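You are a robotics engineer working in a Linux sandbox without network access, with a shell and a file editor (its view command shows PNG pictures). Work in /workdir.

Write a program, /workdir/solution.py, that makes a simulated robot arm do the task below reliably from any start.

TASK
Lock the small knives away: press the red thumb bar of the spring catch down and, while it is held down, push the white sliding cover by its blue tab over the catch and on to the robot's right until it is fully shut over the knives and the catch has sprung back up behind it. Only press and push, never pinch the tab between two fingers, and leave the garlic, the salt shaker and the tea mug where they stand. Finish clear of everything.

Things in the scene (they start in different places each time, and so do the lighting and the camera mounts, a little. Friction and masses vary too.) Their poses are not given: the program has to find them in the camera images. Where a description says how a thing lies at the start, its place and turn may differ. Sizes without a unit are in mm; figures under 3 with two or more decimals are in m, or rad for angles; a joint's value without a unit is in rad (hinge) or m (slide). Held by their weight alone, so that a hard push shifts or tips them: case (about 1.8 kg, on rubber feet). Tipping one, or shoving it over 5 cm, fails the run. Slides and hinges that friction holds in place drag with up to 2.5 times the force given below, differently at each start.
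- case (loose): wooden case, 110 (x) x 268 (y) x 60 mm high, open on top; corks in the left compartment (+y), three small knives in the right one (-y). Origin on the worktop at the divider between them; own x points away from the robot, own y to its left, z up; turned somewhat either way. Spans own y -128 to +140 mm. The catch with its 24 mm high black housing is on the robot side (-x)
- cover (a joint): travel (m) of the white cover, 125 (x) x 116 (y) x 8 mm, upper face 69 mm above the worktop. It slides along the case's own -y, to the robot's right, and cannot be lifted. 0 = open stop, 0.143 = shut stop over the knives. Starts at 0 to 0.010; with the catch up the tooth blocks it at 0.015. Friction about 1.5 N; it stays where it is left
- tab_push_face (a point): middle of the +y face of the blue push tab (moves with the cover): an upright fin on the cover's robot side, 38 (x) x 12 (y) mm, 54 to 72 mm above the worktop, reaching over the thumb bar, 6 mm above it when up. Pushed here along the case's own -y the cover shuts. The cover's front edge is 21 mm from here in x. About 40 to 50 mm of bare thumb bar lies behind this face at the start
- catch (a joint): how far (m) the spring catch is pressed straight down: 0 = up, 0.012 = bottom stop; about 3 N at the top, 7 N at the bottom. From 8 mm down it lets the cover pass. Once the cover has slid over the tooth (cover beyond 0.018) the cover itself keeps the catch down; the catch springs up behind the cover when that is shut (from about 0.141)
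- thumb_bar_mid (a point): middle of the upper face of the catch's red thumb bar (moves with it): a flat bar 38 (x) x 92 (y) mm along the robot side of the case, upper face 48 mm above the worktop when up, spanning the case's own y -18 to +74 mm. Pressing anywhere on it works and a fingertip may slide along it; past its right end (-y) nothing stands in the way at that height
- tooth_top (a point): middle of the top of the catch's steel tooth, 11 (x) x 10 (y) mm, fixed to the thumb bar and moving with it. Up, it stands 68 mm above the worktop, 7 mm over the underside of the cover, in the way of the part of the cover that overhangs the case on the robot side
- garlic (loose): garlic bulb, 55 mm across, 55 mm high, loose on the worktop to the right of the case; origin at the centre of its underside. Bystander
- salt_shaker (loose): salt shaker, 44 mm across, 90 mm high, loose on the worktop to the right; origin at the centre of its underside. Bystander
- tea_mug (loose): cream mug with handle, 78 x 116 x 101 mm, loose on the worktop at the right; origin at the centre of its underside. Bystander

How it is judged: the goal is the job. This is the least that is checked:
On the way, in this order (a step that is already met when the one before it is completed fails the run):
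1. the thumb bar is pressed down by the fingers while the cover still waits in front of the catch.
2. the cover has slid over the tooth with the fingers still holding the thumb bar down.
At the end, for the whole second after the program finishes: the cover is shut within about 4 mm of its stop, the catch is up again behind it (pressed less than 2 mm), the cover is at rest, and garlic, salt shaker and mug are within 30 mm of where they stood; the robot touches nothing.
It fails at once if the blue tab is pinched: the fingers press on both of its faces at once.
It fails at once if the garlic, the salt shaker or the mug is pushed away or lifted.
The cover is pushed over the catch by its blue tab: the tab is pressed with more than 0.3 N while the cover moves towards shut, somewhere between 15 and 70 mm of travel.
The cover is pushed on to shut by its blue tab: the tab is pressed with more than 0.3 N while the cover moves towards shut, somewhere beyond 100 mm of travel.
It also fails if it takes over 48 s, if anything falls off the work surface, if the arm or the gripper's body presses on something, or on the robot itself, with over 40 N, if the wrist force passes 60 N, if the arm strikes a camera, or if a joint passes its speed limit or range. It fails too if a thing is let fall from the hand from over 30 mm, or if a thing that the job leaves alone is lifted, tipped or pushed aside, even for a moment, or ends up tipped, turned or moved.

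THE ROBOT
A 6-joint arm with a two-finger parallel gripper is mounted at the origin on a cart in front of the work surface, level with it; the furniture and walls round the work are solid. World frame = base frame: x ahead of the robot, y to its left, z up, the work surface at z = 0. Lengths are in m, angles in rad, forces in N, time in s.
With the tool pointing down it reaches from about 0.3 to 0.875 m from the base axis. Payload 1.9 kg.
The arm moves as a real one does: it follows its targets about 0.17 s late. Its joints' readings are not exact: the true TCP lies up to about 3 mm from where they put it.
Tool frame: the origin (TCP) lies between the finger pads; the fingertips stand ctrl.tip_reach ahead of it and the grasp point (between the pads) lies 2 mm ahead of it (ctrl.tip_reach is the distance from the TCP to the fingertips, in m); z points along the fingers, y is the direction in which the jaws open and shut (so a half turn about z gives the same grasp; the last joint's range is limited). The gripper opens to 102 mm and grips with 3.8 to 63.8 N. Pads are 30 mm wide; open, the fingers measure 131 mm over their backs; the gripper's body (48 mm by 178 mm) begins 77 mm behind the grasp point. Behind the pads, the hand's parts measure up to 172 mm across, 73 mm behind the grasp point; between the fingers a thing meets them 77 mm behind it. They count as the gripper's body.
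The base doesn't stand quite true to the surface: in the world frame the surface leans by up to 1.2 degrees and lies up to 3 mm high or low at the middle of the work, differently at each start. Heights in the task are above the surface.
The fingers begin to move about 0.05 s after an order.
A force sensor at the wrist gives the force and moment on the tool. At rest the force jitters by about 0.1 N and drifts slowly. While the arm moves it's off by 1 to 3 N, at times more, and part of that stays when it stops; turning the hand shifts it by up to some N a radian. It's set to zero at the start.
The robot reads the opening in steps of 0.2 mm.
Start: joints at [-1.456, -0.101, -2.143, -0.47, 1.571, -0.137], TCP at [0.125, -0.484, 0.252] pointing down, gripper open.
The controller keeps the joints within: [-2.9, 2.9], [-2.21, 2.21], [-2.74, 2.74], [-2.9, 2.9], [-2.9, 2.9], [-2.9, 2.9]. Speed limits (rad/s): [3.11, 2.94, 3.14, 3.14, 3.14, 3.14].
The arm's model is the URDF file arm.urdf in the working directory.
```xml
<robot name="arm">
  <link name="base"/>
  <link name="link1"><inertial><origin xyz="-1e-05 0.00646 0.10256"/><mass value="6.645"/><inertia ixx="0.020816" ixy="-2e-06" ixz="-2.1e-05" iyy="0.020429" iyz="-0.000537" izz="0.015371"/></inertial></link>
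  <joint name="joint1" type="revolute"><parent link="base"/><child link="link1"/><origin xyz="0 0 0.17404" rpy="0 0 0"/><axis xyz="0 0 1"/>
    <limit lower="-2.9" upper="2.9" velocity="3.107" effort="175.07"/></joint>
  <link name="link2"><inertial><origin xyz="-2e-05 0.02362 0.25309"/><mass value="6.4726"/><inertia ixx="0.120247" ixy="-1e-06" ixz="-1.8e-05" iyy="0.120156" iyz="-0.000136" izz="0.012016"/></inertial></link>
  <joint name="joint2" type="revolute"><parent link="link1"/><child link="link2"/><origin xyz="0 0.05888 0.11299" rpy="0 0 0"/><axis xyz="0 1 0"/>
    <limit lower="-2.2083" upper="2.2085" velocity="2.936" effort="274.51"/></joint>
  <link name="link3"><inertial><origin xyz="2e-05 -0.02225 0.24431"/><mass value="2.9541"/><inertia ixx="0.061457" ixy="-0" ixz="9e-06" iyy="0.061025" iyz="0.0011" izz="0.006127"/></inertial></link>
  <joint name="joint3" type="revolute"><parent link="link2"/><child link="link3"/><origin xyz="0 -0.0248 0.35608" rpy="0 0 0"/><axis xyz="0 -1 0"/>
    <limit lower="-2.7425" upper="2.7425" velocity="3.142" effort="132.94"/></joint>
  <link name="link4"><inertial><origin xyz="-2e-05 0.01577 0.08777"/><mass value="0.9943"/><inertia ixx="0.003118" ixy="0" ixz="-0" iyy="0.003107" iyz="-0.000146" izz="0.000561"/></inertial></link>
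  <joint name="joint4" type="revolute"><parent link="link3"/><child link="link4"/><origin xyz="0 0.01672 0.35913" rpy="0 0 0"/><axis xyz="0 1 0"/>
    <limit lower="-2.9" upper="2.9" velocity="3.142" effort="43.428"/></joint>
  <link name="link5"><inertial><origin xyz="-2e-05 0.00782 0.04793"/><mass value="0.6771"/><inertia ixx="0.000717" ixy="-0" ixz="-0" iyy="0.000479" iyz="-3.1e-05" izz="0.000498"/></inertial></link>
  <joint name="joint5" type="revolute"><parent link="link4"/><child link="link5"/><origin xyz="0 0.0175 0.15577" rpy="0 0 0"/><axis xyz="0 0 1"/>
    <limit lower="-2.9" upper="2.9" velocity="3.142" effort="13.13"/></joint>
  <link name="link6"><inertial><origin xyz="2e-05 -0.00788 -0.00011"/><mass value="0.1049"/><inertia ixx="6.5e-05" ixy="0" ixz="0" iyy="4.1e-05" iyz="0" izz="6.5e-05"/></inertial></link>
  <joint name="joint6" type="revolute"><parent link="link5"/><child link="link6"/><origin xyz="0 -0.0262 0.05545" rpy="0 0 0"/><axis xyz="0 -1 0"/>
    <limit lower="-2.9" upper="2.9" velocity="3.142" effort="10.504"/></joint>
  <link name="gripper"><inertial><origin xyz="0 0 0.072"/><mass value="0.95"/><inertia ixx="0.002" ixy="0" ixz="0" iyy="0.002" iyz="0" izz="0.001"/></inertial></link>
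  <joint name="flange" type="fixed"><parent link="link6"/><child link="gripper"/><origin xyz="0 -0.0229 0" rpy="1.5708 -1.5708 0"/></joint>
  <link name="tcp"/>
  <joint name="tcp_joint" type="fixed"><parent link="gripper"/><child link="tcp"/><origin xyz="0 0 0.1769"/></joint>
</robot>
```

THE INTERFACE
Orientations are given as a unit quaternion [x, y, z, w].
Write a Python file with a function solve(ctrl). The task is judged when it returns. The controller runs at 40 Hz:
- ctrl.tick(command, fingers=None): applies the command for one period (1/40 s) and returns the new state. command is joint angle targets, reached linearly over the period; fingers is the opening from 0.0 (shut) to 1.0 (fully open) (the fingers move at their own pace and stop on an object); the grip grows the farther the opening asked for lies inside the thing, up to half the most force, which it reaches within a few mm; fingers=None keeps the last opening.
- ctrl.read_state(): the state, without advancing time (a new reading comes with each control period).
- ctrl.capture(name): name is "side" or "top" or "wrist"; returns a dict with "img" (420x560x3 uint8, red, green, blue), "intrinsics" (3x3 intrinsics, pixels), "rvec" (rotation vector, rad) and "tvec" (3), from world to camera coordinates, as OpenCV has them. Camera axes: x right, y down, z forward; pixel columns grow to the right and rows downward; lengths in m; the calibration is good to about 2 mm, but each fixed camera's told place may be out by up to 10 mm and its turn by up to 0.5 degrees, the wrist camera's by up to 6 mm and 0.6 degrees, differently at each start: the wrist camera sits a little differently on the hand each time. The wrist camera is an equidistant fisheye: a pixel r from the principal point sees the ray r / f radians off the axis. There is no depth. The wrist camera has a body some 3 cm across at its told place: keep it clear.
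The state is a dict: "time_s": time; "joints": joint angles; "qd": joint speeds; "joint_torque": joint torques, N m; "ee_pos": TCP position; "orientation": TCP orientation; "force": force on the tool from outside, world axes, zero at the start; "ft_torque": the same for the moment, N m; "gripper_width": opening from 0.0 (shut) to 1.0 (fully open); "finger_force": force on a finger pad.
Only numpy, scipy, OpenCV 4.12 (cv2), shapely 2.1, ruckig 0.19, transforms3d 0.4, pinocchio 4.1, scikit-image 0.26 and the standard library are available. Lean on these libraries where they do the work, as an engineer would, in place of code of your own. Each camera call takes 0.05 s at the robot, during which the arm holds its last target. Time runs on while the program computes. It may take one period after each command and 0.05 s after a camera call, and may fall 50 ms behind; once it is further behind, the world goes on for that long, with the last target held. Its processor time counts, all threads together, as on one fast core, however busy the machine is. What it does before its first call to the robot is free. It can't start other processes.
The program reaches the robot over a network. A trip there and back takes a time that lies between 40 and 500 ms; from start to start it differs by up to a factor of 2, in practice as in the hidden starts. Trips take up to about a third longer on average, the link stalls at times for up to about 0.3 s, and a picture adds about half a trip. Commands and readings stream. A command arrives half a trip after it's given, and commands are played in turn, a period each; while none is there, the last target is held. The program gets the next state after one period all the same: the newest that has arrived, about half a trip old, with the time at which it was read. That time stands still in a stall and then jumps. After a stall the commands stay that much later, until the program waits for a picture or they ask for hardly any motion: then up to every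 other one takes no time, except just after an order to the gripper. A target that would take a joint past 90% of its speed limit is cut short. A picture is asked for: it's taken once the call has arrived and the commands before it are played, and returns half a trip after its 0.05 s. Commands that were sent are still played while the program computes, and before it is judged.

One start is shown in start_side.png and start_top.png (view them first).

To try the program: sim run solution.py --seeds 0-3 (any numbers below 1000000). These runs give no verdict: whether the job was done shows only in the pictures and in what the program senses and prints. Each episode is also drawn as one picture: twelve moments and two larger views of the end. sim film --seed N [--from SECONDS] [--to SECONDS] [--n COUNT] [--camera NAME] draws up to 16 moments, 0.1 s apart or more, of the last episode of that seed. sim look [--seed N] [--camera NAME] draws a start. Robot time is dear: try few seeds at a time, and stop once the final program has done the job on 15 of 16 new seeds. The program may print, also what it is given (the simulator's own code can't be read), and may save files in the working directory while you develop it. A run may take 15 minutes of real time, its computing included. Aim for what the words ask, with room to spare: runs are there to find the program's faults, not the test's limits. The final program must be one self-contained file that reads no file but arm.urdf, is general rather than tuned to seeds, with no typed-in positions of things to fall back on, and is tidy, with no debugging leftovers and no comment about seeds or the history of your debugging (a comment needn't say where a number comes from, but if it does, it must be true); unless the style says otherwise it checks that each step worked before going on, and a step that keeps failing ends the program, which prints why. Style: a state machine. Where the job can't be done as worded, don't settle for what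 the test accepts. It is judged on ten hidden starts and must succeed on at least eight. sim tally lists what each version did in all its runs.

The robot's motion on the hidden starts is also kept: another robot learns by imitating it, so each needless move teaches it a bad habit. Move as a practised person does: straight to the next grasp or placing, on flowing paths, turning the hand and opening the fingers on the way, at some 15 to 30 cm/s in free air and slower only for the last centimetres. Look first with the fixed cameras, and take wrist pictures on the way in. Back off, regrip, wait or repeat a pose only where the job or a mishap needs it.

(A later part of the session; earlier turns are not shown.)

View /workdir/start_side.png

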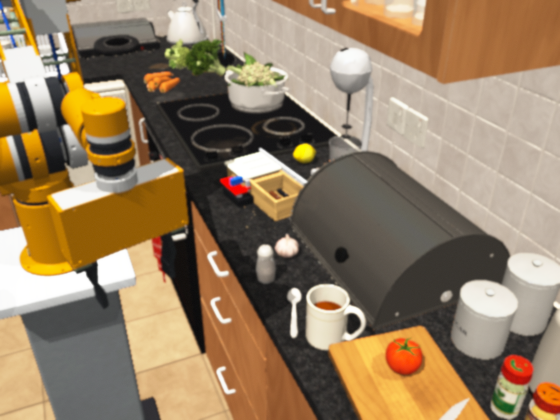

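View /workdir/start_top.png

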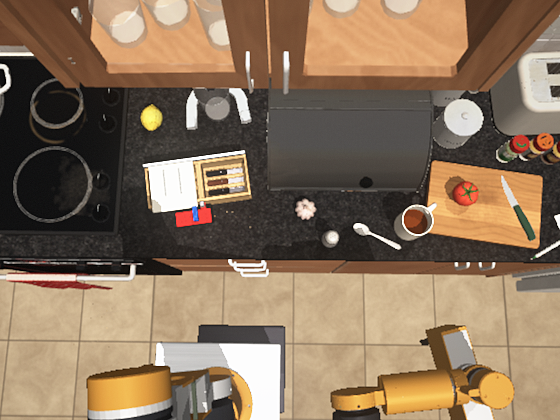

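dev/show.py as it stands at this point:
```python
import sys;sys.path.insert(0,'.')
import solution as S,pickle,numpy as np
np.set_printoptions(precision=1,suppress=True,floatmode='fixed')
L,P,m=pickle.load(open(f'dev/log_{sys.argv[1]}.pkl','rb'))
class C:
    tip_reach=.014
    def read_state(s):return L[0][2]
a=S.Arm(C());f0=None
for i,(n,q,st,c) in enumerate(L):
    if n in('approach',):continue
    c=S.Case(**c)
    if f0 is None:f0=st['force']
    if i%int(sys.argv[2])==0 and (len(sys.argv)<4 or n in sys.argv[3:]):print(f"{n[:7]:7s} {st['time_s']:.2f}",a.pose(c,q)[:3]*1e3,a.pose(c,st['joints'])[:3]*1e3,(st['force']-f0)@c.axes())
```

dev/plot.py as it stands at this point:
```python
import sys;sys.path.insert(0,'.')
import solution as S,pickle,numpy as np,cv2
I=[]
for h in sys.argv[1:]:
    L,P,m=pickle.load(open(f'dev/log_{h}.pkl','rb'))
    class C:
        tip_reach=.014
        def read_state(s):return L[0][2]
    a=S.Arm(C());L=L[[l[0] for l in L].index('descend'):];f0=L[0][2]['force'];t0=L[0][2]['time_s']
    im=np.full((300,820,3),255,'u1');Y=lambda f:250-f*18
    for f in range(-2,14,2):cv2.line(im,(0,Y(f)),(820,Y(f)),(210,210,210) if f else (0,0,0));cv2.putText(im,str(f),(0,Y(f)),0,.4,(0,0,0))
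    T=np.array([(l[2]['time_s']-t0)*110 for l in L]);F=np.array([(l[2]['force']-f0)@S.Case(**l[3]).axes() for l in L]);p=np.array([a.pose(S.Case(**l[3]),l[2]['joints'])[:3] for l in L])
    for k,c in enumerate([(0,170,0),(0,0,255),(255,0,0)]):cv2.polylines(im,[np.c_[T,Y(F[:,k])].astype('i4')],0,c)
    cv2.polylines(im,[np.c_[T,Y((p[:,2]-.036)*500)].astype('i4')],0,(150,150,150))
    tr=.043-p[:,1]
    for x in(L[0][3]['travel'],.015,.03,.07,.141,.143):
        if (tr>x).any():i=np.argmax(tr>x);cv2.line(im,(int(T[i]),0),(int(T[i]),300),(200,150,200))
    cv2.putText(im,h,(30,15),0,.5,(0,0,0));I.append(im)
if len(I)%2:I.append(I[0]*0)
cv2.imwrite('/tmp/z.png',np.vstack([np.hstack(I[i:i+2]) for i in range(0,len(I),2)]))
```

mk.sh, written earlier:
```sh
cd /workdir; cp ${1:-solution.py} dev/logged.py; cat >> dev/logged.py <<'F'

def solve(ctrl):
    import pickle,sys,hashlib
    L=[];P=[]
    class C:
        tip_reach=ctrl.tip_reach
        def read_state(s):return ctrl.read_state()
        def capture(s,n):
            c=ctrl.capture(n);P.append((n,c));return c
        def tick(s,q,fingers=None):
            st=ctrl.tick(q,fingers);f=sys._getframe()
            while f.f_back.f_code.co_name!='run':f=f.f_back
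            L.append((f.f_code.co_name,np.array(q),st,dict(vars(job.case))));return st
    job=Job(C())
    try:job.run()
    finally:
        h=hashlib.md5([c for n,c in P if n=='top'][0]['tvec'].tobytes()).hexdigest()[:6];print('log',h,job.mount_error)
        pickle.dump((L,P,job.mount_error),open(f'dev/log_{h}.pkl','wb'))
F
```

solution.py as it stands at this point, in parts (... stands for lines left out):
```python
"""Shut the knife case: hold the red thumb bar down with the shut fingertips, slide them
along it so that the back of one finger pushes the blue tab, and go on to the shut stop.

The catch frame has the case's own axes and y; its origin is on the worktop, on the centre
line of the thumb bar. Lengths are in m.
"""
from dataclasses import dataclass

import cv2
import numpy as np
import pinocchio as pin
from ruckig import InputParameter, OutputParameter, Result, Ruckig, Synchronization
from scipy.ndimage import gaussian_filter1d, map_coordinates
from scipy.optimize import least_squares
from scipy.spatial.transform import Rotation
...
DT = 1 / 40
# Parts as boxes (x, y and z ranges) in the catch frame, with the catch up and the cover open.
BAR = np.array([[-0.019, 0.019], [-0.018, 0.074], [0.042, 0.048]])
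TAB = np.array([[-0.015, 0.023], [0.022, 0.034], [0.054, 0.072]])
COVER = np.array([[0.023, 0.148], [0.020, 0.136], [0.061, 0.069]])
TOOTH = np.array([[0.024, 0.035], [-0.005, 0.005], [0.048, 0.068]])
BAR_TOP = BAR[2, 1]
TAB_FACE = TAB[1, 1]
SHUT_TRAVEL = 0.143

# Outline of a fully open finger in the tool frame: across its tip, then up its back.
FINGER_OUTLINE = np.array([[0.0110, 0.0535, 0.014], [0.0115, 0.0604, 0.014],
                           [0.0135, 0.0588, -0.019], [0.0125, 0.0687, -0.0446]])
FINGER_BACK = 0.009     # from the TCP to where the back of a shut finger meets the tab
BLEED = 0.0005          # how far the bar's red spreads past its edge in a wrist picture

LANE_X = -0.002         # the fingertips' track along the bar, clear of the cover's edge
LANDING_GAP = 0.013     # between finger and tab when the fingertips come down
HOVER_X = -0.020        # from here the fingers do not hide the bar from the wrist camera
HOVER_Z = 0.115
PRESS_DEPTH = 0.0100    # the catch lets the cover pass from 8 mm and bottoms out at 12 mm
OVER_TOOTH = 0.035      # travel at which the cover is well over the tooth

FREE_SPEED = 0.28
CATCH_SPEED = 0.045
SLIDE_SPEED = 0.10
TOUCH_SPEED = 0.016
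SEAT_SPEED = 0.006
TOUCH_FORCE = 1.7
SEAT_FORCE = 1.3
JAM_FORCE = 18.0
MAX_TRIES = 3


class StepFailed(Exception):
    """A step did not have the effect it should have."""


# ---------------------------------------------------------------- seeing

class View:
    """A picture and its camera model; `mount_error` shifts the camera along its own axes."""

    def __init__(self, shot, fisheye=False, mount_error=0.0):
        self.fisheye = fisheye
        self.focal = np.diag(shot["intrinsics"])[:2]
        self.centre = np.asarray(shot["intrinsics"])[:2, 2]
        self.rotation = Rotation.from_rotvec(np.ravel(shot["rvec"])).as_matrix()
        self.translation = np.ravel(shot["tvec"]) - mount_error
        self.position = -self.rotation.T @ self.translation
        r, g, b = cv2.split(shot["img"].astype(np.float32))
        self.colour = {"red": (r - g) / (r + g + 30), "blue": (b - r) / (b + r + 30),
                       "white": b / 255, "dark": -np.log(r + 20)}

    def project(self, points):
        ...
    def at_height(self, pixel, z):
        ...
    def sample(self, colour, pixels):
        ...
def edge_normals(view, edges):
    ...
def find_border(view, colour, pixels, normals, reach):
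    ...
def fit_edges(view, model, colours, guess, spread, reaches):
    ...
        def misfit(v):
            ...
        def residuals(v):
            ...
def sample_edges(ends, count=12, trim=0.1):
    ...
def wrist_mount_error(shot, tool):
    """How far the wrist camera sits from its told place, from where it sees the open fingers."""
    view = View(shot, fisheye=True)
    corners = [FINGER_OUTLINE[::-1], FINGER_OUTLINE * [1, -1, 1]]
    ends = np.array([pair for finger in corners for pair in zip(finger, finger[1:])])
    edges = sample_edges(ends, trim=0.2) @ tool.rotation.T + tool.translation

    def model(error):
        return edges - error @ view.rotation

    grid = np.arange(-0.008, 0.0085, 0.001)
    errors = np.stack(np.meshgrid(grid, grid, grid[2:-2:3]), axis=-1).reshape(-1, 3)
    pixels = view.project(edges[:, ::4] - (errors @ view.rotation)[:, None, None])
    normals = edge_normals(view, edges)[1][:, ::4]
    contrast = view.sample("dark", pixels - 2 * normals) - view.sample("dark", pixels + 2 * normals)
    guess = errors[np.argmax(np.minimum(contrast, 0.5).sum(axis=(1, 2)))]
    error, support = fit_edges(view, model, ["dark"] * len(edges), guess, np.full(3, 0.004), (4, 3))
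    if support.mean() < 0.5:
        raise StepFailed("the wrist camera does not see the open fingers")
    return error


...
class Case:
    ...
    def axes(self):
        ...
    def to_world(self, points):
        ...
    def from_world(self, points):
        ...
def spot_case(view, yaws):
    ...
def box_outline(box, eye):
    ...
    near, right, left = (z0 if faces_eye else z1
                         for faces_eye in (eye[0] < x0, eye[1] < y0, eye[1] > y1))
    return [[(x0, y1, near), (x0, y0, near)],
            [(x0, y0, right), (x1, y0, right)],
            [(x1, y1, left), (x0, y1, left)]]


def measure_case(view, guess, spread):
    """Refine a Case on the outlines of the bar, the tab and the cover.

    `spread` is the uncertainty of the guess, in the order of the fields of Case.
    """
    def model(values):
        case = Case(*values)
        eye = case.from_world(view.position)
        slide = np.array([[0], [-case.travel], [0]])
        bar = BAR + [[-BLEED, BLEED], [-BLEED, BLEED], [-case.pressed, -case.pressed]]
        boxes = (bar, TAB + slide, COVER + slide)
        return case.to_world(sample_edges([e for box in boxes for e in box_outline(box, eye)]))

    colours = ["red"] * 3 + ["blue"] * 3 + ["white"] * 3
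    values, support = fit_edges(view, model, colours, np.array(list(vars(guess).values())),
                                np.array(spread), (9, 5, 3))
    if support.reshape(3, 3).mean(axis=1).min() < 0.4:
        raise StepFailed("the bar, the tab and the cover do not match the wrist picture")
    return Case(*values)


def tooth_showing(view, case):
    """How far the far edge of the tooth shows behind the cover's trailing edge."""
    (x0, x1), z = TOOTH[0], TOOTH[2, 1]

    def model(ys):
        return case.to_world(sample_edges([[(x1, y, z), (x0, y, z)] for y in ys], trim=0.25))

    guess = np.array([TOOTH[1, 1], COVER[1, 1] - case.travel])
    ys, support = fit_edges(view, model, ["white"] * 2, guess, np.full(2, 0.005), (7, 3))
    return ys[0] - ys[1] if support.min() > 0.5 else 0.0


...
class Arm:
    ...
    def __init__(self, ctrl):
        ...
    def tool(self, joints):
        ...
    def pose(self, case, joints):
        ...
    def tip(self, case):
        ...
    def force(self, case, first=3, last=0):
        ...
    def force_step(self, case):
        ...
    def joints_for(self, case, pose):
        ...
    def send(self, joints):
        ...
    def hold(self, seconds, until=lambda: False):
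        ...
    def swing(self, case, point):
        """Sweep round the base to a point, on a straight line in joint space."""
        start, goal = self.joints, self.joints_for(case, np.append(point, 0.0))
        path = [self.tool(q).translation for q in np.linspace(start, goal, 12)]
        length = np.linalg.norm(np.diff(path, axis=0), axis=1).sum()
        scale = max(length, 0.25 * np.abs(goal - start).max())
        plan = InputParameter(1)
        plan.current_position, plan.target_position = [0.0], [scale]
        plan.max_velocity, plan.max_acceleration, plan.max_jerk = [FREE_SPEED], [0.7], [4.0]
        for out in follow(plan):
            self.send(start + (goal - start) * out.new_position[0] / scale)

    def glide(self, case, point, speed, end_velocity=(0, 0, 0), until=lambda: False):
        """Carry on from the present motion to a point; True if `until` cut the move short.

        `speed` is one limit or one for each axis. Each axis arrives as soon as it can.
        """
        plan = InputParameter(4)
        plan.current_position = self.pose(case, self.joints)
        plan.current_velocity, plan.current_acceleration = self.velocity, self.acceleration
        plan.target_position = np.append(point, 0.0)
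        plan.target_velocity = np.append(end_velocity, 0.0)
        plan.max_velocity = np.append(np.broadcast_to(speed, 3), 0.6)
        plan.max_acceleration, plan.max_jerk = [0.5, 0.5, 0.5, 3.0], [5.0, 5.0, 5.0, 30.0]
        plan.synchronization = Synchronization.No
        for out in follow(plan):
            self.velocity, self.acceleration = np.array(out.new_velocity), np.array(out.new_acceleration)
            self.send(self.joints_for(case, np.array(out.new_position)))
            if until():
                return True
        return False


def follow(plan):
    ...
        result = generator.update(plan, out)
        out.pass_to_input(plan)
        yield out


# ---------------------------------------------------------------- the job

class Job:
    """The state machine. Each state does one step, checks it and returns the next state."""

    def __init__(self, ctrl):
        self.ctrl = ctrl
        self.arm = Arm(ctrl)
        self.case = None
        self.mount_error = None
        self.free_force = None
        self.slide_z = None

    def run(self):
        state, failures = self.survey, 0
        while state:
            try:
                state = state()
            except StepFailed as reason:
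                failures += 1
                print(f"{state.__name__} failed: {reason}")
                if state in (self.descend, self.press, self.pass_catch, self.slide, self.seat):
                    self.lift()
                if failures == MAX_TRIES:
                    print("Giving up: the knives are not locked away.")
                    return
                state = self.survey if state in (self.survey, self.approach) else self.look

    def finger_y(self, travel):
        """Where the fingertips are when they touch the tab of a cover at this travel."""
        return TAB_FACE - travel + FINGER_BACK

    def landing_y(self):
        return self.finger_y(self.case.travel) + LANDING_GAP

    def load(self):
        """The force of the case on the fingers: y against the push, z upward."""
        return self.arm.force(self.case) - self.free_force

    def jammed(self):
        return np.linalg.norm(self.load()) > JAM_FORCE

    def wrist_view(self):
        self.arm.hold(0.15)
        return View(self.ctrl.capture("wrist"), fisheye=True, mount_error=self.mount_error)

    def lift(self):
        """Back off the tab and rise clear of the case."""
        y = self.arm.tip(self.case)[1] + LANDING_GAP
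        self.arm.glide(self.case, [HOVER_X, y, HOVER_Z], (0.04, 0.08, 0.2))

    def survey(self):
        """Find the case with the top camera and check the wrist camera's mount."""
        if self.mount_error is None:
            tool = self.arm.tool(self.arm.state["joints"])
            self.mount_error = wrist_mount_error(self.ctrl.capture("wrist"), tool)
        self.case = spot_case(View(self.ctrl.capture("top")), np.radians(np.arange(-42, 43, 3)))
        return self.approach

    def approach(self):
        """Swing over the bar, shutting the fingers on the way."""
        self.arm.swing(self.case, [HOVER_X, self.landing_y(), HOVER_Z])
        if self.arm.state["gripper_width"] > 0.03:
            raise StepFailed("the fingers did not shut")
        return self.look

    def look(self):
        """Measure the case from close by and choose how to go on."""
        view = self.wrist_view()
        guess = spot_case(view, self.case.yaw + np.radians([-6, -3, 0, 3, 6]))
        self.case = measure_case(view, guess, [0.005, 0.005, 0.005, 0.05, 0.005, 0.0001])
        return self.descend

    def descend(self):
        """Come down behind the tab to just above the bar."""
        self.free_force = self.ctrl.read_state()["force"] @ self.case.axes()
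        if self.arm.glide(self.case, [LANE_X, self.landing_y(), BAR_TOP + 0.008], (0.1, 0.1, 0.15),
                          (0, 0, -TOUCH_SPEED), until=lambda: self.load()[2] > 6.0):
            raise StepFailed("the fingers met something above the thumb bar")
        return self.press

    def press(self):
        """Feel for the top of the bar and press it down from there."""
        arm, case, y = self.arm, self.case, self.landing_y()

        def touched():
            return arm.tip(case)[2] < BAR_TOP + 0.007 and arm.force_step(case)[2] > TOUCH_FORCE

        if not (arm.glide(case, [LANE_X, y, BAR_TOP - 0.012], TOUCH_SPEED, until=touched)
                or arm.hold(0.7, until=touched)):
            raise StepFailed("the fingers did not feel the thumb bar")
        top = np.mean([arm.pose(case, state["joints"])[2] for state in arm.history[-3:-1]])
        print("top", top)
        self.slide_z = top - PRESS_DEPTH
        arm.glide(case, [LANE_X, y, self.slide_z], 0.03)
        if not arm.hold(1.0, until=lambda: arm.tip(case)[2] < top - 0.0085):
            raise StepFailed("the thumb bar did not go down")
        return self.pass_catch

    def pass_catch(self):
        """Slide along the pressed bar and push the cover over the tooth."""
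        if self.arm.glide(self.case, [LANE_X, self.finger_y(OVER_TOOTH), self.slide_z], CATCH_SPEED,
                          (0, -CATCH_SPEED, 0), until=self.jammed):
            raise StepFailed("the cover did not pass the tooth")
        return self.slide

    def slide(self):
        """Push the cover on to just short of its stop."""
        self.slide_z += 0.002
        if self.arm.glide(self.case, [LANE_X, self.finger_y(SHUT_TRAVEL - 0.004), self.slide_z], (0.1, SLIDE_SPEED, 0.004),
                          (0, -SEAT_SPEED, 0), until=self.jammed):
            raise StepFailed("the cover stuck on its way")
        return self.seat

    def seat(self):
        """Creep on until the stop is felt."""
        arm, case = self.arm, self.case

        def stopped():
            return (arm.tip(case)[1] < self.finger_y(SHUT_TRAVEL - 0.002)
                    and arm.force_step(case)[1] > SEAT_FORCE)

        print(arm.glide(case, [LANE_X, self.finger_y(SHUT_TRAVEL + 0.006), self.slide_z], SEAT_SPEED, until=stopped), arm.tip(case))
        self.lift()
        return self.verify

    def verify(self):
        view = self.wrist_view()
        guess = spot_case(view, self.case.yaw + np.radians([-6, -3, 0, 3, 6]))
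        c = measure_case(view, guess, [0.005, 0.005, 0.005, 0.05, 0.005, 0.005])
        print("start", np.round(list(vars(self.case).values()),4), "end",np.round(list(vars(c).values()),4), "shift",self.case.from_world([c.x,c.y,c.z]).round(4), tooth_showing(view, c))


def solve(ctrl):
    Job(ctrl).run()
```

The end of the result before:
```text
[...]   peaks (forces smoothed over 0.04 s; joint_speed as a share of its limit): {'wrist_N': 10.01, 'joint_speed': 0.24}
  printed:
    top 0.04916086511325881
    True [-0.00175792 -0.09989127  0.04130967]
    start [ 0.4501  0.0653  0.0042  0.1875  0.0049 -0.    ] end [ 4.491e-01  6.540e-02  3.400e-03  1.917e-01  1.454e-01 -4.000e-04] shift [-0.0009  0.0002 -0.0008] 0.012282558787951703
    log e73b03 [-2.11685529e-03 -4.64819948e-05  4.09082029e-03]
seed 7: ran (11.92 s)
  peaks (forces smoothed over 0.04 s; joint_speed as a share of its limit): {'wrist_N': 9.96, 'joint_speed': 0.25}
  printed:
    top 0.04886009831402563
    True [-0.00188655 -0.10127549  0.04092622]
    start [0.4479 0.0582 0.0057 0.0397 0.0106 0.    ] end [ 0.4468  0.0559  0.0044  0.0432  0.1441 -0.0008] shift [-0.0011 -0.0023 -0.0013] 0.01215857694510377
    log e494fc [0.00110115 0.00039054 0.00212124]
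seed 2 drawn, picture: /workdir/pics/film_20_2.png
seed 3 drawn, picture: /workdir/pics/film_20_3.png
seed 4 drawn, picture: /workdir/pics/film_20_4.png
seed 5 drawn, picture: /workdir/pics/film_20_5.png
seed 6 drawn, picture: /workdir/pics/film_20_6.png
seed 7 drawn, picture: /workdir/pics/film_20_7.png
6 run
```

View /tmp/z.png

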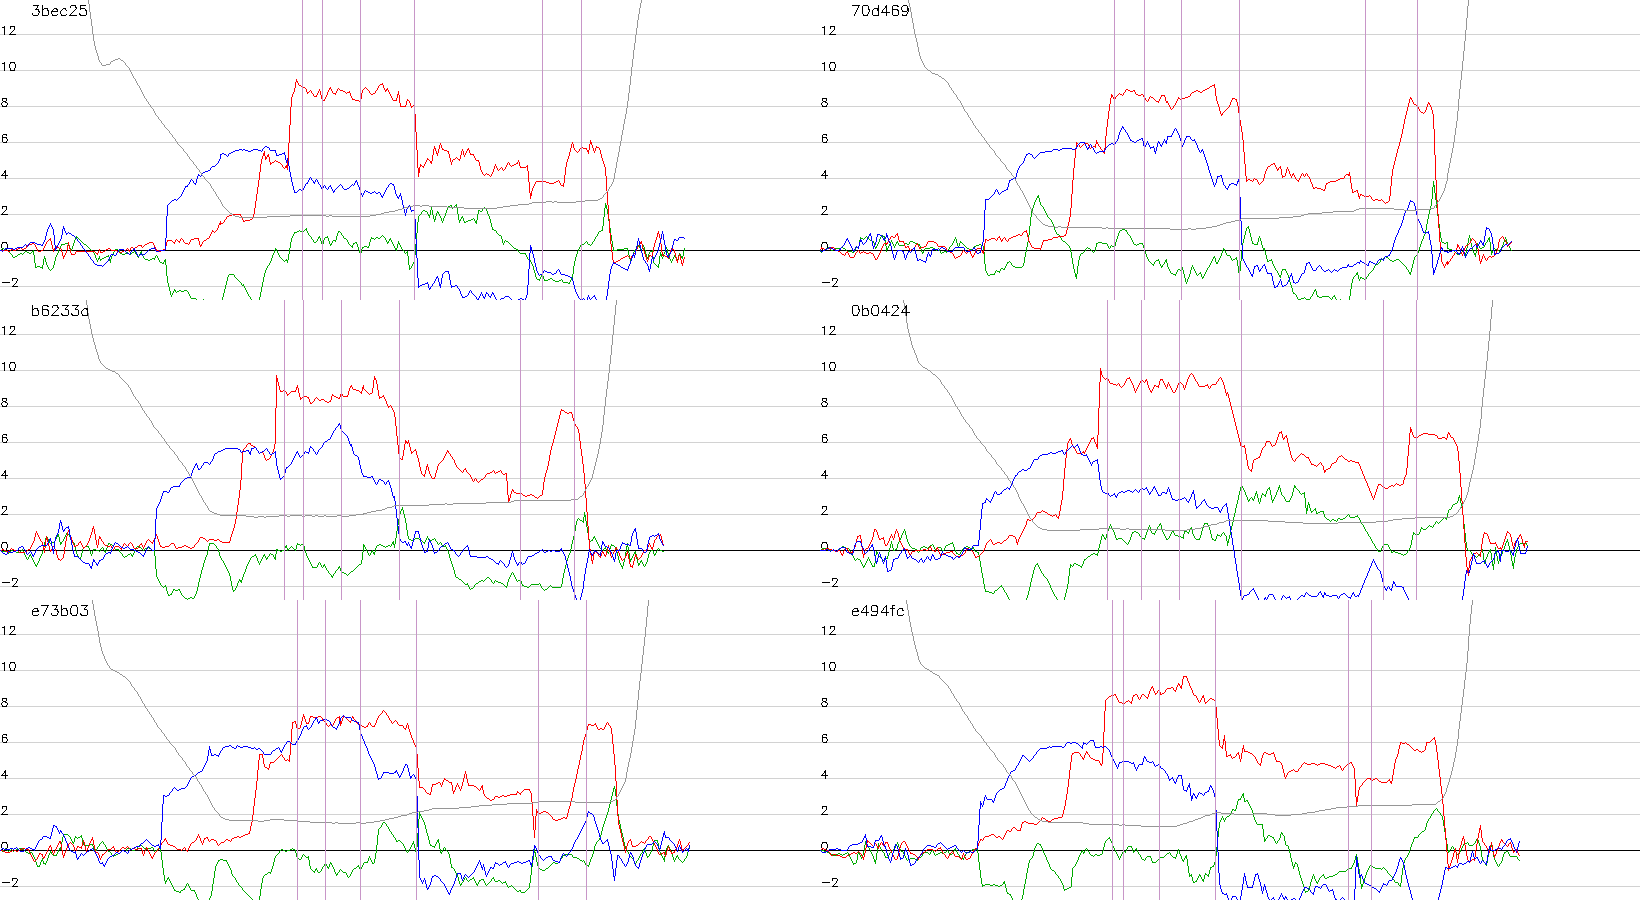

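```bash
cd /workdir; python - <<'E'
s=open('solution.py').read()
def rep(a,b):
    global s
    assert a in s,a
    s=s.replace(a,b)
i=s.index('LANE_X =');j=s.index('class StepFailed')
s=s[:i]+'''LANE_X = -0.002         # the fingertips' track along the bar, clear of the cover's edge
LANDING_GAP = 0.013     # between finger and tab when the fingertips come down
HOVER_X = -0.020        # from here the fingers do not hide the bar from the wrist camera
HOVER_Z = 0.115

# Fingertip depths below the top of the raised bar. The catch lets the cover pass from 8 mm
# and bottoms out at 12 mm. The fingers sink a little all the while they push, so that their
# friction on the tab holds the case down on its feet instead of lifting it.
PRESS_DEPTH = 0.0095
PASS_DEPTH = 0.0108
RELEASE_DEPTH = 0.0045
SEAT_DEPTH = 0.0095

# Cover travels.
HELD_TRAVEL = 0.0165    # past the tooth's face, so the catch cannot be up
PASS_TRAVEL = 0.035     # well over the tooth
RELEASE_TRAVEL = 0.052
SHUT_TRAVEL = 0.143

FREE_SPEED = 0.28
CATCH_SPEED = 0.045
SLIDE_SPEED = 0.10
TOUCH_SPEED = 0.016
SEAT_SPEED = 0.006

TOUCH_STEP = 1.7        # N, rise in force on meeting the bar
SEAT_STEP = 1.3         # N, rise in force on meeting the shut stop
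JAM_PUSH = 12.0         # N, more than the friction of bar and cover together
JAM_PRESS = 16.0        # N, more than the spring and the friction on the tab together
MAX_TRIES = 3


'''+s[j:]
rep("TAB[1, 1]\nSHUT_TRAVEL = 0.143\n","TAB[1, 1]\n")
rep("`speed` is one limit or one for each axis. Each axis arrives as soon as it can.",
    "With one speed all axes arrive together; with one for each, each arrives as soon as it can.")
rep("= Synchronization.No","= Synchronization.Time if np.isscalar(speed) else Synchronization.No")
rep("scale = max(length, 0.25 * np.abs(goal - start).max())","scale = max(length, 0.25 * np.abs(goal - start).max(), 1e-3)")
rep('''def measure_case(view, guess, spread):
    """Refine a Case on the outlines of the bar, the tab and the cover.

    `spread` is the uncertainty of the guess, in the order of the fields of Case.
    """
''','''def measure_case(view, guess):
    """Refine a rough Case on the outlines of the bar, the tab and the cover."""
''')
rep('''    values, support = fit_edges(view, model, colours, np.array(list(vars(guess).values())),
                                np.array(spread), (9, 5, 3))
''','''    spread = Case(x=0.005, y=0.005, z=0.005, yaw=0.05, travel=0.005, pressed=0.003)
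    values, support = fit_edges(view, model, colours, np.array(astuple(guess)),
                                np.array(astuple(spread)), (9, 5, 3))
''')
rep("import dataclass","import astuple, dataclass")
rep('''    """How far the wrist camera sits from its told place, from where it sees the open fingers."""''',
'''    """How far the wrist camera sits from its told place, from where it sees the open fingers."""''')
rep('''        raise StepFailed("the wrist camera does not see the open fingers")
''','''        print("The open fingers are not clear in the wrist picture: using the camera's told place.")
        return np.zeros(3)
''')
i=s.index('class Job:')
s=s[:i]+'''class Job:
    """The state machine. Each state does one step, checks it and returns the next state."""

    def __init__(self, ctrl):
        self.ctrl = ctrl
        self.arm = Arm(ctrl)
        self.case = None
        self.mount_error = None
        self.free_force = None
        self.bar_top = BAR_TOP

    def run(self):
        state, failures = self.survey, 0
        while state:
            try:
                state = state()
            except StepFailed as reason:
                print(f"Step '{state.__name__}' failed: {reason}.")
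                failures += 1
                if state not in (self.survey, self.approach):
                    self.lift()
                    state = self.look
                if failures == MAX_TRIES:
                    print("Giving up: the knives are not known to be locked away.")
                    return
        print("The cover is shut and the catch is up behind it.")

    # Helpers

    def push_point(self, travel, depth):
        """Where the fingertips are when they touch the tab of a cover at this travel."""
        return np.array([LANE_X, TAB_FACE - travel + FINGER_BACK, self.bar_top - depth])

    def landing_point(self, depth):
        return self.push_point(self.case.travel - LANDING_GAP, depth)

    def load(self):
        """The force of the case on the fingers: y against the push, z upward."""
        return self.arm.force(self.case) - self.free_force

    def jammed(self):
        _, push, press = self.load()
        return push > JAM_PUSH or press > JAM_PRESS

    def push(self, travel, depth, speed, end_speed):
        if self.arm.glide(self.case, self.push_point(travel, depth), speed, (0, -end_speed, 0),
                          until=self.jammed):
            raise StepFailed("the cover is stuck")

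    def come_down(self, depth, end_speed):
        if self.arm.glide(self.case, self.landing_point(depth), (0.1, 0.1, 0.15), (0, 0, -end_speed),
                          until=lambda: self.load()[2] > 6.0):
            raise StepFailed("the fingers met something on the way down")

    def lift(self):
        """Back off the tab and rise clear of the case."""
        y = self.arm.tip(self.case)[1] + LANDING_GAP
        self.arm.glide(self.case, [HOVER_X, y, HOVER_Z], (0.04, 0.08, 0.2))

    def measure(self):
        """Update the case from a wrist picture; True if the cover is shut and locked."""
        self.arm.hold(0.15)
        view = View(self.ctrl.capture("wrist"), fisheye=True, mount_error=self.mount_error)
        guess = spot_case(view, self.case.yaw + np.radians([-6, -3, 0, 3, 6]))
        self.case = measure_case(view, guess)
        self.bar_top = BAR_TOP
        self.free_force = self.ctrl.read_state()["force"] @ self.case.axes()
        print(f"Cover at {1000 * self.case.travel:.1f} mm; case at "
              f"({self.case.x:.4f}, {self.case.y:.4f}), turned {np.degrees(self.case.yaw):.1f} deg.")
        return (self.case.travel > SHUT_TRAVEL - 0.006
                and tooth_showing(view, self.case) > np.ptp(TOOTH[1]))

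    # States

    def survey(self):
        """Find the case with the top camera and check the wrist camera's mount."""
        self.case = spot_case(View(self.ctrl.capture("top")), np.radians(np.arange(-42, 43, 3)))
        tool = self.arm.tool(self.arm.state["joints"])
        self.mount_error = wrist_mount_error(self.ctrl.capture("wrist"), tool)
        return self.approach

    def approach(self):
        """Swing over the bar, shutting the fingers on the way."""
        self.arm.swing(self.case, [HOVER_X, self.landing_point(0.0)[1], HOVER_Z])
        if self.arm.state["gripper_width"] > 0.03:
            raise StepFailed("the fingers did not shut")
        return self.look

    def look(self):
        """Measure the case from close by and choose how to go on."""
        if self.measure():
            return None
        return self.descend if self.case.travel < HELD_TRAVEL else self.rejoin

    def descend(self):
        """Come down behind the tab to just above the bar."""
        self.come_down(-0.008, TOUCH_SPEED)
        return self.press

    def press(self):
        """Feel for the top of the bar and press it down from there."""
        arm, case = self.arm, self.case

        def touched():
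            return arm.tip(case)[2] < BAR_TOP + 0.007 and arm.force_step(case)[2] > TOUCH_STEP

        if not (arm.glide(case, self.landing_point(0.010), TOUCH_SPEED, until=touched)
                or arm.hold(0.7, until=touched)):
            raise StepFailed("the fingers did not feel the thumb bar")
        self.bar_top = np.mean([arm.pose(case, state["joints"])[2] for state in arm.history[-3:-1]])
        arm.glide(case, self.landing_point(PRESS_DEPTH), 0.03)
        down = arm.hold(1.0, until=lambda: arm.tip(case)[2] < self.bar_top - 0.008)
        if not down or self.jammed():
            raise StepFailed("the thumb bar did not go down")
        if self.load()[2] < 3.0:
            raise StepFailed("the fingers do not feel the catch's spring")
        return self.pass_catch

    def pass_catch(self):
        """Slide along the pressed bar and push the cover over the tooth."""
        self.push(PASS_TRAVEL, PASS_DEPTH, CATCH_SPEED, CATCH_SPEED)
        return self.release

    def release(self):
        """Ease off the bar while pushing on: the cover now holds the catch down."""
        self.push(RELEASE_TRAVEL, RELEASE_DEPTH, SLIDE_SPEED, 0.08)
        return self.slide

    def rejoin(self):
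        """After a mishap, come down behind the tab of a cover that is already over the tooth."""
        self.come_down(RELEASE_DEPTH, 0.0)
        return self.slide

    def slide(self):
        """Push the cover on to just short of its stop."""
        self.push(SHUT_TRAVEL - 0.004, SEAT_DEPTH, SLIDE_SPEED, SEAT_SPEED)
        return self.seat

    def seat(self):
        """Creep on until the stop is felt, then leave at once: the case slides easily."""
        arm, case = self.arm, self.case
        near_stop = self.push_point(SHUT_TRAVEL - 0.002, SEAT_DEPTH)[1]

        def stopped():
            return arm.tip(case)[1] < near_stop and arm.force_step(case)[1] > SEAT_STEP

        arm.glide(case, self.push_point(SHUT_TRAVEL + 0.006, SEAT_DEPTH), SEAT_SPEED, until=stopped)
        self.lift()
        return self.verify

    def verify(self):
        """See that the tooth stands up behind the cover."""
        if not self.measure():
            raise StepFailed("the catch is not up behind the cover")
        return None


def solve(ctrl):
    Job(ctrl).run()
'''
open('solution.py','w').write(s)
# fault variants
a=s.replace("        arm.glide(case, self.landing_point(PRESS_DEPTH), 0.03)\n","        arm.glide(case, self.landing_point(0.0130), 0.004);arm.hold(.5);print('top',self.bar_top)\n        arm.glide(case, self.landing_point(PRESS_DEPTH), 0.03);arm.hold(.5)\n")
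a=a.replace("        arm.glide(case, self.push_point(SHUT_TRAVEL + 0.006","        self.n=getattr(self,'n',0)+1\n        if self.n>1: arm.glide(case, self.push_point(SHUT_TRAVEL + 0.006").replace("self.push(SHUT_TRAVEL - 0.004,","self.push(SHUT_TRAVEL - (0.004 if hasattr(self,'n') else 0.0052),")
a=a.replace("    return ys[0] - ys[1] if","    print('showing',ys[0]-ys[1],support,case.pressed)\n    return ys[0] - ys[1] if")
open('dev/fa.py','w').write(a)
b=s.replace("        arm.glide(case, self.landing_point(PRESS_DEPTH), 0.03)\n","        self.n=getattr(self,'n',0)+1\n        if self.n==1:self.bar_top+=.004\n        arm.glide(case, self.landing_point(PRESS_DEPTH), 0.03)\n")
open('dev/fb.py','w').write(b)
E
sh dev/mk.sh dev/fa.py; sim run dev/logged.py --seeds 5 | tee /tmp/o;  python dev/show.py $(grep -o 'log [0-9a-f]*' /tmp/o | cut -c5-) 5 press | head -40; cp dev/log_0b0424.pkl dev/log_a.pkl
sh dev/mk.sh dev/fb.py; sim run dev/logged.py --seeds 2 ; cp dev/log_3bec25.pkl dev/log_b.pkl
sh dev/mk.sh; sim run dev/logged.py --seeds 2,5,7,8 | tee /tmp/o; python dev/plot.py a b $(grep -o 'log [0-9a-f]*' /tmp/o | cut -c5-)
```

View /tmp/z.png

```text
seed 5: ran (18.78 s)
  peaks (forces smoothed over 0.04 s; joint_speed as a share of its limit): {'wrist_N': 19.22, 'joint_speed': 0.26}
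  printed:
    Cover at 1.1 mm; case at (0.4593, 0.1099), turned -3.7 deg.
    top 0.04751170116143052
    Cover at 139.2 mm; case at (0.4594, 0.1103), turned -3.8 deg.
    showing 0.005125485082552676 [1. 1.] 0.006257738680543749
    Step 'verify' failed: the catch is not up behind the cover.
    Cover at 139.2 mm; case at (0.4591, 0.1102), turned -3.7 deg.
    showing 0.0054833307413837025 [1. 1.] 0.006299149516758991
    Cover at 145.0 mm; case at (0.4592, 0.1095), turned -3.7 deg.
    showing 0.012446218288626687 [1. 1.] -0.0007995337870377029
    The cover is shut and the catch is up behind it.
    log 0b0424 [-0.00129548  0.00603087 -0.00115948]
seed 5 drawn, picture: /workdir/pics/film_21_5.png
1 run
press   5.19 [-2.0 54.9 54.3] [-2.9 55.4 60.7] [ 0.5 -0.8 -1.1]
press   5.32 [-2.0 54.9 52.3] [-2.5 55.3 56.4] [ 0.1 -0.8 -1.1]
press   5.44 [-2.0 54.9 50.3] [-1.6 55.3 55.3] [ 0.0 -0.9 -1.1]
press   5.54 [-2.0 54.9 48.3] [-1.5 55.2 53.8] [ 0.2 -1.0 -0.9]
press   5.69 [-2.0 54.9 46.3] [-1.8 55.0 50.8] [ 0.1 -1.1 -0.8]
press   5.81 [-2.0 54.9 44.3] [-1.9 54.9 48.7] [-0.1 -1.2 -0.4]
press   5.94 [-2.0 54.9 42.4] [-1.9 54.9 46.5] [-2.3 -0.3  1.9]
press   6.05 [-2.0 54.9 42.1] [-1.9 55.0 44.8] [-2.0 -0.4  2.6]
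press   6.18 [-2.0 54.9 41.7] [-1.9 55.0 42.8] [-1.6 -0.2  3.1]
press   6.31 [-2.0 54.9 41.2] [-1.9 55.0 42.2] [-2.1  0.3  3.2]
press   6.44 [-2.0 54.9 40.7] [-1.9 55.0 41.9] [-2.9  0.4  3.4]
press   6.56 [-2.0 54.9 40.2] [-1.9 55.0 41.4] [-2.7  0.3  3.7]
press   6.69 [-2.0 54.9 39.7] [-1.9 55.0 40.8] [-2.6  0.7  4.0]
press   6.80 [-2.0 54.9 39.2] [-1.9 55.0 40.4] [-2.6  0.6  4.0]
press   6.94 [-2.0 54.9 38.7] [-1.9 55.0 39.8] [-2.6  1.0  4.0]
press   7.07 [-2.0 54.9 38.2] [-1.9 55.0 39.3] [-2.8  1.1  4.3]
press   7.18 [-2.0 54.9 37.7] [-1.9 55.0 38.9] [-3.1  1.3  4.5]
press   7.32 [-2.0 54.9 37.2] [-1.9 55.0 38.3] [-3.1  1.4  4.7]
press   7.43 [-2.0 54.9 36.7] [-1.9 55.0 37.9] [-3.2  1.4  4.9]
press   7.56 [-2.0 54.9 36.2] [-1.9 55.0 37.4] [-3.3  1.7  5.0]
press   7.69 [-2.0 54.9 35.7] [-1.9 55.0 36.8] [-3.5  1.8  5.0]
press   7.82 [-2.0 54.9 35.2] [-1.9 55.0 36.3] [-3.6  1.8  5.1]
press   7.93 [-2.0 54.9 34.7] [-2.0 55.0 35.9] [-3.4  1.8  5.3]
press   8.06 [-2.0 54.9 34.5] [-1.9 55.1 35.4] [-3.5  2.2  5.7]
press   8.10 [-2.0 54.9 34.5] [-1.9 55.1 35.3] [-5.6  1.7  8.7]
press   8.32 [-2.0 54.9 34.5] [-1.8 55.2 35.1] [-10.4   0.8  15.1]
press   8.44 [-2.0 54.9 34.5] [-1.8 55.2 35.1] [-10.6   0.7  15.2]
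press   8.57 [-2.0 54.9 34.5] [-1.8 55.2 35.1] [-10.6   0.6  15.3]
press   8.68 [-2.0 54.9 36.5] [-1.8 55.3 35.1] [-10.6   0.8  15.2]
press   8.82 [-2.0 54.9 38.0] [-1.8 55.2 35.1] [-10.1   0.6  13.8]
press   8.94 [-2.0 54.9 38.0] [-1.9 55.1 36.3] [-2.6  1.1  5.6]
press   9.05 [-2.0 54.9 38.0] [-1.9 55.1 37.5] [-4.0  0.4  5.1]
press   9.19 [-2.0 54.9 38.0] [-1.9 55.1 37.7] [-3.1  0.7  5.0]
press   9.28 [-2.0 54.9 38.0] [-1.9 55.1 37.8] [-2.8  0.7  4.9]
seed 2: ran (11.97 s)
  peaks (forces smoothed over 0.04 s; joint_speed as a share of its limit): {'wrist_N': 21.95, 'joint_speed': 0.3}
  printed:
    Cover at 6.7 mm; case at (0.4197, 0.0600), turned -12.7 deg.
    Step 'slide' failed: the cover is stuck.
    Step 'look' failed: the bar, the tab and the cover do not match the wrist picture.
    Step 'look' failed: the bar, the tab and the cover do not match the wrist picture.
    Giving up: the knives are not known to be locked away.
    log 3bec25 [-0.00077326 -0.00269175 -0.00106869]
seed 2 drawn, picture: /workdir/pics/film_22_2.png
1 run
seed 2: ran (12.32 s)
  peaks (forces smoothed over 0.04 s; joint_speed as a share of its limit): {'wrist_N': 12.64, 'joint_speed': 0.33}
  printed:
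    Cover at 6.7 mm; case at (0.4197, 0.0600), turned -12.7 deg.
    Cover at 144.7 mm; case at (0.4181, 0.0572), turned -12.4 deg.
    The cover is shut and the catch is up behind it.
    log 3bec25 [-0.00077326 -0.00269175 -0.00106869]
seed 5: ran (12.52 s)
  peaks (forces smoothed over 0.04 s; joint_speed as a share of its limit): {'wrist_N': 14.62, 'joint_speed': 0.26}
  printed:
    Cover at 1.1 mm; case at (0.4593, 0.1099), turned -3.7 deg.
    Cover at 145.0 mm; case at (0.4590, 0.1094), turned -3.7 deg.
    The cover is shut and the catch is up behind it.
    log 0b0424 [-0.00129548  0.00603087 -0.00115948]
seed 7: ran (12.45 s)
  peaks (forces smoothed over 0.04 s; joint_speed as a share of its limit): {'wrist_N': 14.43, 'joint_speed': 0.26}
  printed:
    Cover at 10.6 mm; case at (0.4478, 0.0585), turned 2.1 deg.
    Cover at 144.1 mm; case at (0.4463, 0.0546), turned 2.6 deg.
    The cover is shut and the catch is up behind it.
    log e494fc [0.0011152  0.00039254 0.00221542]
seed 8: ran (11.42 s)
  peaks (forces smoothed over 0.04 s; joint_speed as a share of its limit): {'wrist_N': 13.48, 'joint_speed': 0.28}
  printed:
    Cover at 0.9 mm; case at (0.4387, 0.0534), turned -5.1 deg.
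    Cover at 145.2 mm; case at (0.4383, 0.0539), turned -5.0 deg.
    The cover is shut and the catch is up behind it.
    log f4511c [ 0.00211949 -0.00032782  0.0010607 ]
seed 2 drawn, picture: /workdir/pics/film_26_2.png
seed 5 drawn, picture: /workdir/pics/film_26_5.png
seed 7 drawn, picture: /workdir/pics/film_26_7.png
seed 8 drawn, picture: /workdir/pics/film_26_8.png
4 run
```

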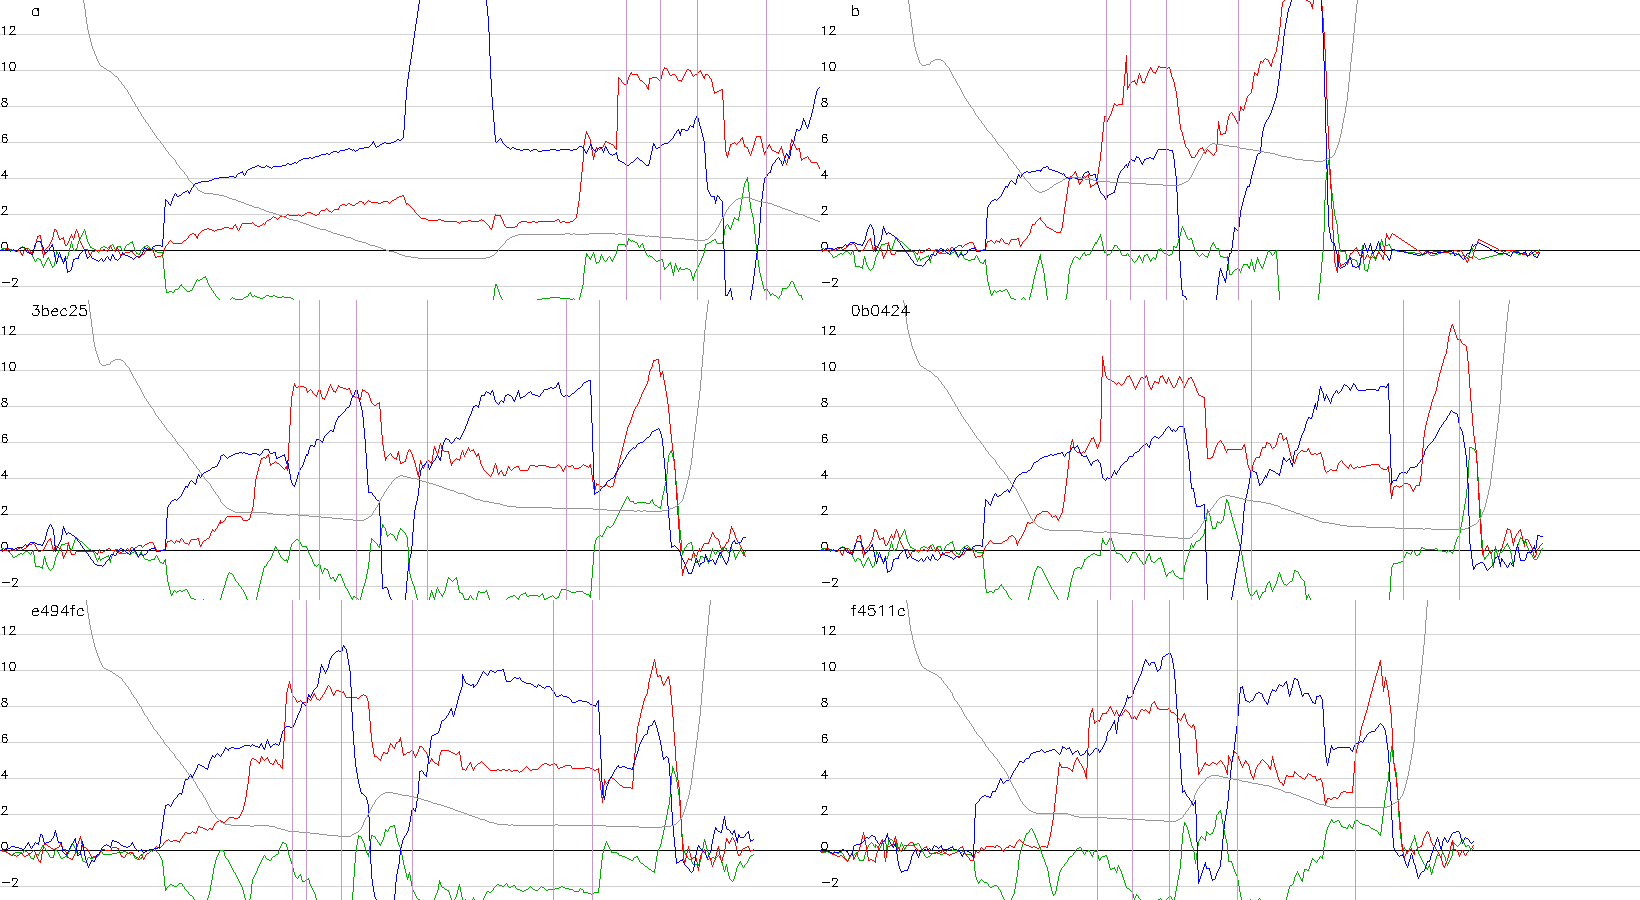

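```bash
cd /workdir; cat > dev/stat.py <<'E'
import sys;sys.path.insert(0,'.')
import solution as S,pickle,numpy as np
for h in sys.argv[1:]:
    L,P,m=pickle.load(open(f'dev/log_{h}.pkl','rb'))
    class C:
        tip_reach=.014
        def read_state(s):return L[0][2]
    a=S.Arm(C());L=L[[l[0] for l in L].index('descend'):];f0=L[0][2]['force'];c=S.Case(**L[0][3])
    F=np.array([(l[2]['force']-f0)@c.axes() for l in L]);F=np.array([np.median(F[max(0,i-2):i+1],0) for i in range(len(F))]);p=np.array([a.pose(c,l[2]['joints'])[:3] for l in L]);tr=.043-p[:,1]
    n=np.array([l[0] for l in L]);ps=np.isin(n,['pass_catch','release','slide'])
    drag=F[ps&(tr<c.travel-.004),1].max();on=ps&(tr<.035)
    i=np.argmax((n=='press')&(F[:,2]>1.7)&(p[:,2]<.055));top=p[i-1,2];d=top-p[ps&(tr>.013)&(tr<.035),2]
    st=(n=='seat');k=np.nonzero(st&(F[:,1]>np.min(F[st&(tr>.135),1],initial=9)+2.5)&(tr>.138))[0]
    print(h,f'top {top*1e3:.1f} depth {d.min()*1e3:.1f}-{d.max()*1e3:.1f} drag {drag:.1f} extra {F[on,1].max()-drag:.1f} maxFz {F[ps,2].max():.1f} far {tr.max()*1e3:.1f} descendFz {F[n=="descend",2].max():.1f}')
E
python dev/stat.py b a 3bec25 0b0424 e494fc f4511c 70d469 b6233a e73b03 7d859d
```

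```text
b top 49.3 depth 5.9-6.2 drag 4.2 extra 5.9 maxFz 9.7 far 136.9 descendFz 1.1
a top 47.3 depth 9.8-10.2 drag 6.1 extra 3.9 maxFz 9.0 far 142.9 descendFz 0.4
3bec25 top 49.3 depth 9.6-10.0 drag 5.2 extra 4.0 maxFz 8.6 far 145.8 descendFz 1.1
0b0424 top 47.3 depth 9.6-10.0 drag 6.2 extra 3.5 maxFz 7.3 far 143.8 descendFz 0.4
e494fc top 47.8 depth 9.8-10.3 drag 5.1 extra 3.9 maxFz 11.2 far 146.8 descendFz 0.8
f4511c top 49.2 depth 9.6-10.0 drag 4.8 extra 3.3 maxFz 10.8 far 141.5 descendFz 0.7
70d469 top 48.1 depth 9.7-9.8 drag 5.9 extra 3.0 maxFz 6.5 far 143.4 descendFz 0.8
b6233a top 49.4 depth 9.6-9.6 drag 5.9 extra 3.2 maxFz 6.6 far 143.5 descendFz 1.3
e73b03 top 49.0 depth 9.9-10.0 drag 5.3 extra 2.1 maxFz 7.4 far 143.8 descendFz 1.3
7d859d top 50.1 depth 10.1-10.2 drag 5.5 extra 3.6 maxFz 9.2 far 150.2 descendFz 1.4
```

```bash
cd /workdir; python - <<'E'
s=open('solution.py').read()
def rep(a,b):
    global s
    assert a in s,a
    s=s.replace(a,b)
rep('''JAM_PUSH = 12.0         # N, more than the friction of bar and cover together
JAM_PRESS = 16.0 ''','''LEAST_BAR_DRAG = 4.0    # N, of the fingertips sliding on the pressed bar
JAM_PUSH = 5.0          # N on top of that drag: more than the cover's friction
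JAM_PRESS = 20.0 ''')
rep('''        self.bar_top = BAR_TOP

    def run''','''        self.bar_top = BAR_TOP
        self.bar_drag = LEAST_BAR_DRAG

    def run''')
rep('''        _, push, press = self.load()
        return push > JAM_PUSH or press > JAM_PRESS
''','''        """Whether the load is too high; short of the tab it shows the bar's own drag."""
        _, push, press = self.load()
        if self.arm.tip(self.case)[1] > self.push_point(self.case.travel - 0.004, 0.0)[1]:
            self.bar_drag = max(self.bar_drag, push)
        return push > self.bar_drag + JAM_PUSH or press > JAM_PRESS
''')
rep("np.radians([-6, -3, 0, 3, 6])","np.radians(np.arange(-15, 16, 3))")
rep('''        self.bar_top = BAR_TOP
        self.free_force = self''','''        self.bar_top, self.bar_drag = BAR_TOP, LEAST_BAR_DRAG
        self.free_force = self''')
rep("SHUT_TRAVEL - 0.002, SEAT","SHUT_TRAVEL - 0.005, SEAT");rep("SHUT_TRAVEL + 0.006, SEAT","SHUT_TRAVEL + 0.010, SEAT")
rep("SEAT_STEP = 1.3","SEAT_STEP = 1.5")
rep("if not down or self.jammed():","if not down or self.load()[2] > JAM_PRESS:")
open('solution.py','w').write(s)
b=s.replace("        arm.glide(case, self.landing_point(PRESS_DEPTH), 0.03)\n","        self.n=getattr(self,'n',0)+1\n        if self.n==1:self.bar_top+=.004\n        arm.glide(case, self.landing_point(PRESS_DEPTH), 0.03)\n")
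open('dev/fb.py','w').write(b)
E
sh dev/mk.sh dev/fb.py; sim run dev/logged.py --seeds 2,8
```

```text
seed 2: ran (15.76 s)
  peaks (forces smoothed over 0.04 s; joint_speed as a share of its limit): {'wrist_N': 12.72, 'joint_speed': 0.33}
  printed:
    Cover at 6.7 mm; case at (0.4197, 0.0600), turned -12.7 deg.
    Step 'pass_catch' failed: the cover is stuck.
    Cover at 15.8 mm; case at (0.4141, 0.0380), turned -8.9 deg.
    Cover at 144.6 mm; case at (0.4138, 0.0373), turned -9.0 deg.
    The cover is shut and the catch is up behind it.
    log 3bec25 [-0.00077326 -0.00269175 -0.00106869]
seed 8: ran (15.2 s)
  peaks (forces smoothed over 0.04 s; joint_speed as a share of its limit): {'wrist_N': 13.78, 'joint_speed': 0.28}
  printed:
    Cover at 0.9 mm; case at (0.4387, 0.0534), turned -5.1 deg.
    Step 'pass_catch' failed: the cover is stuck.
    Cover at 15.5 mm; case at (0.4366, 0.0377), turned -1.9 deg.
    Cover at 145.3 mm; case at (0.4361, 0.0372), turned -1.9 deg.
    The cover is shut and the catch is up behind it.
    log f4511c [ 0.00211949 -0.00032782  0.0010607 ]
seed 2 drawn, picture: /workdir/pics/film_28_2.png
seed 8 drawn, picture: /workdir/pics/film_28_8.png
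2 run
```

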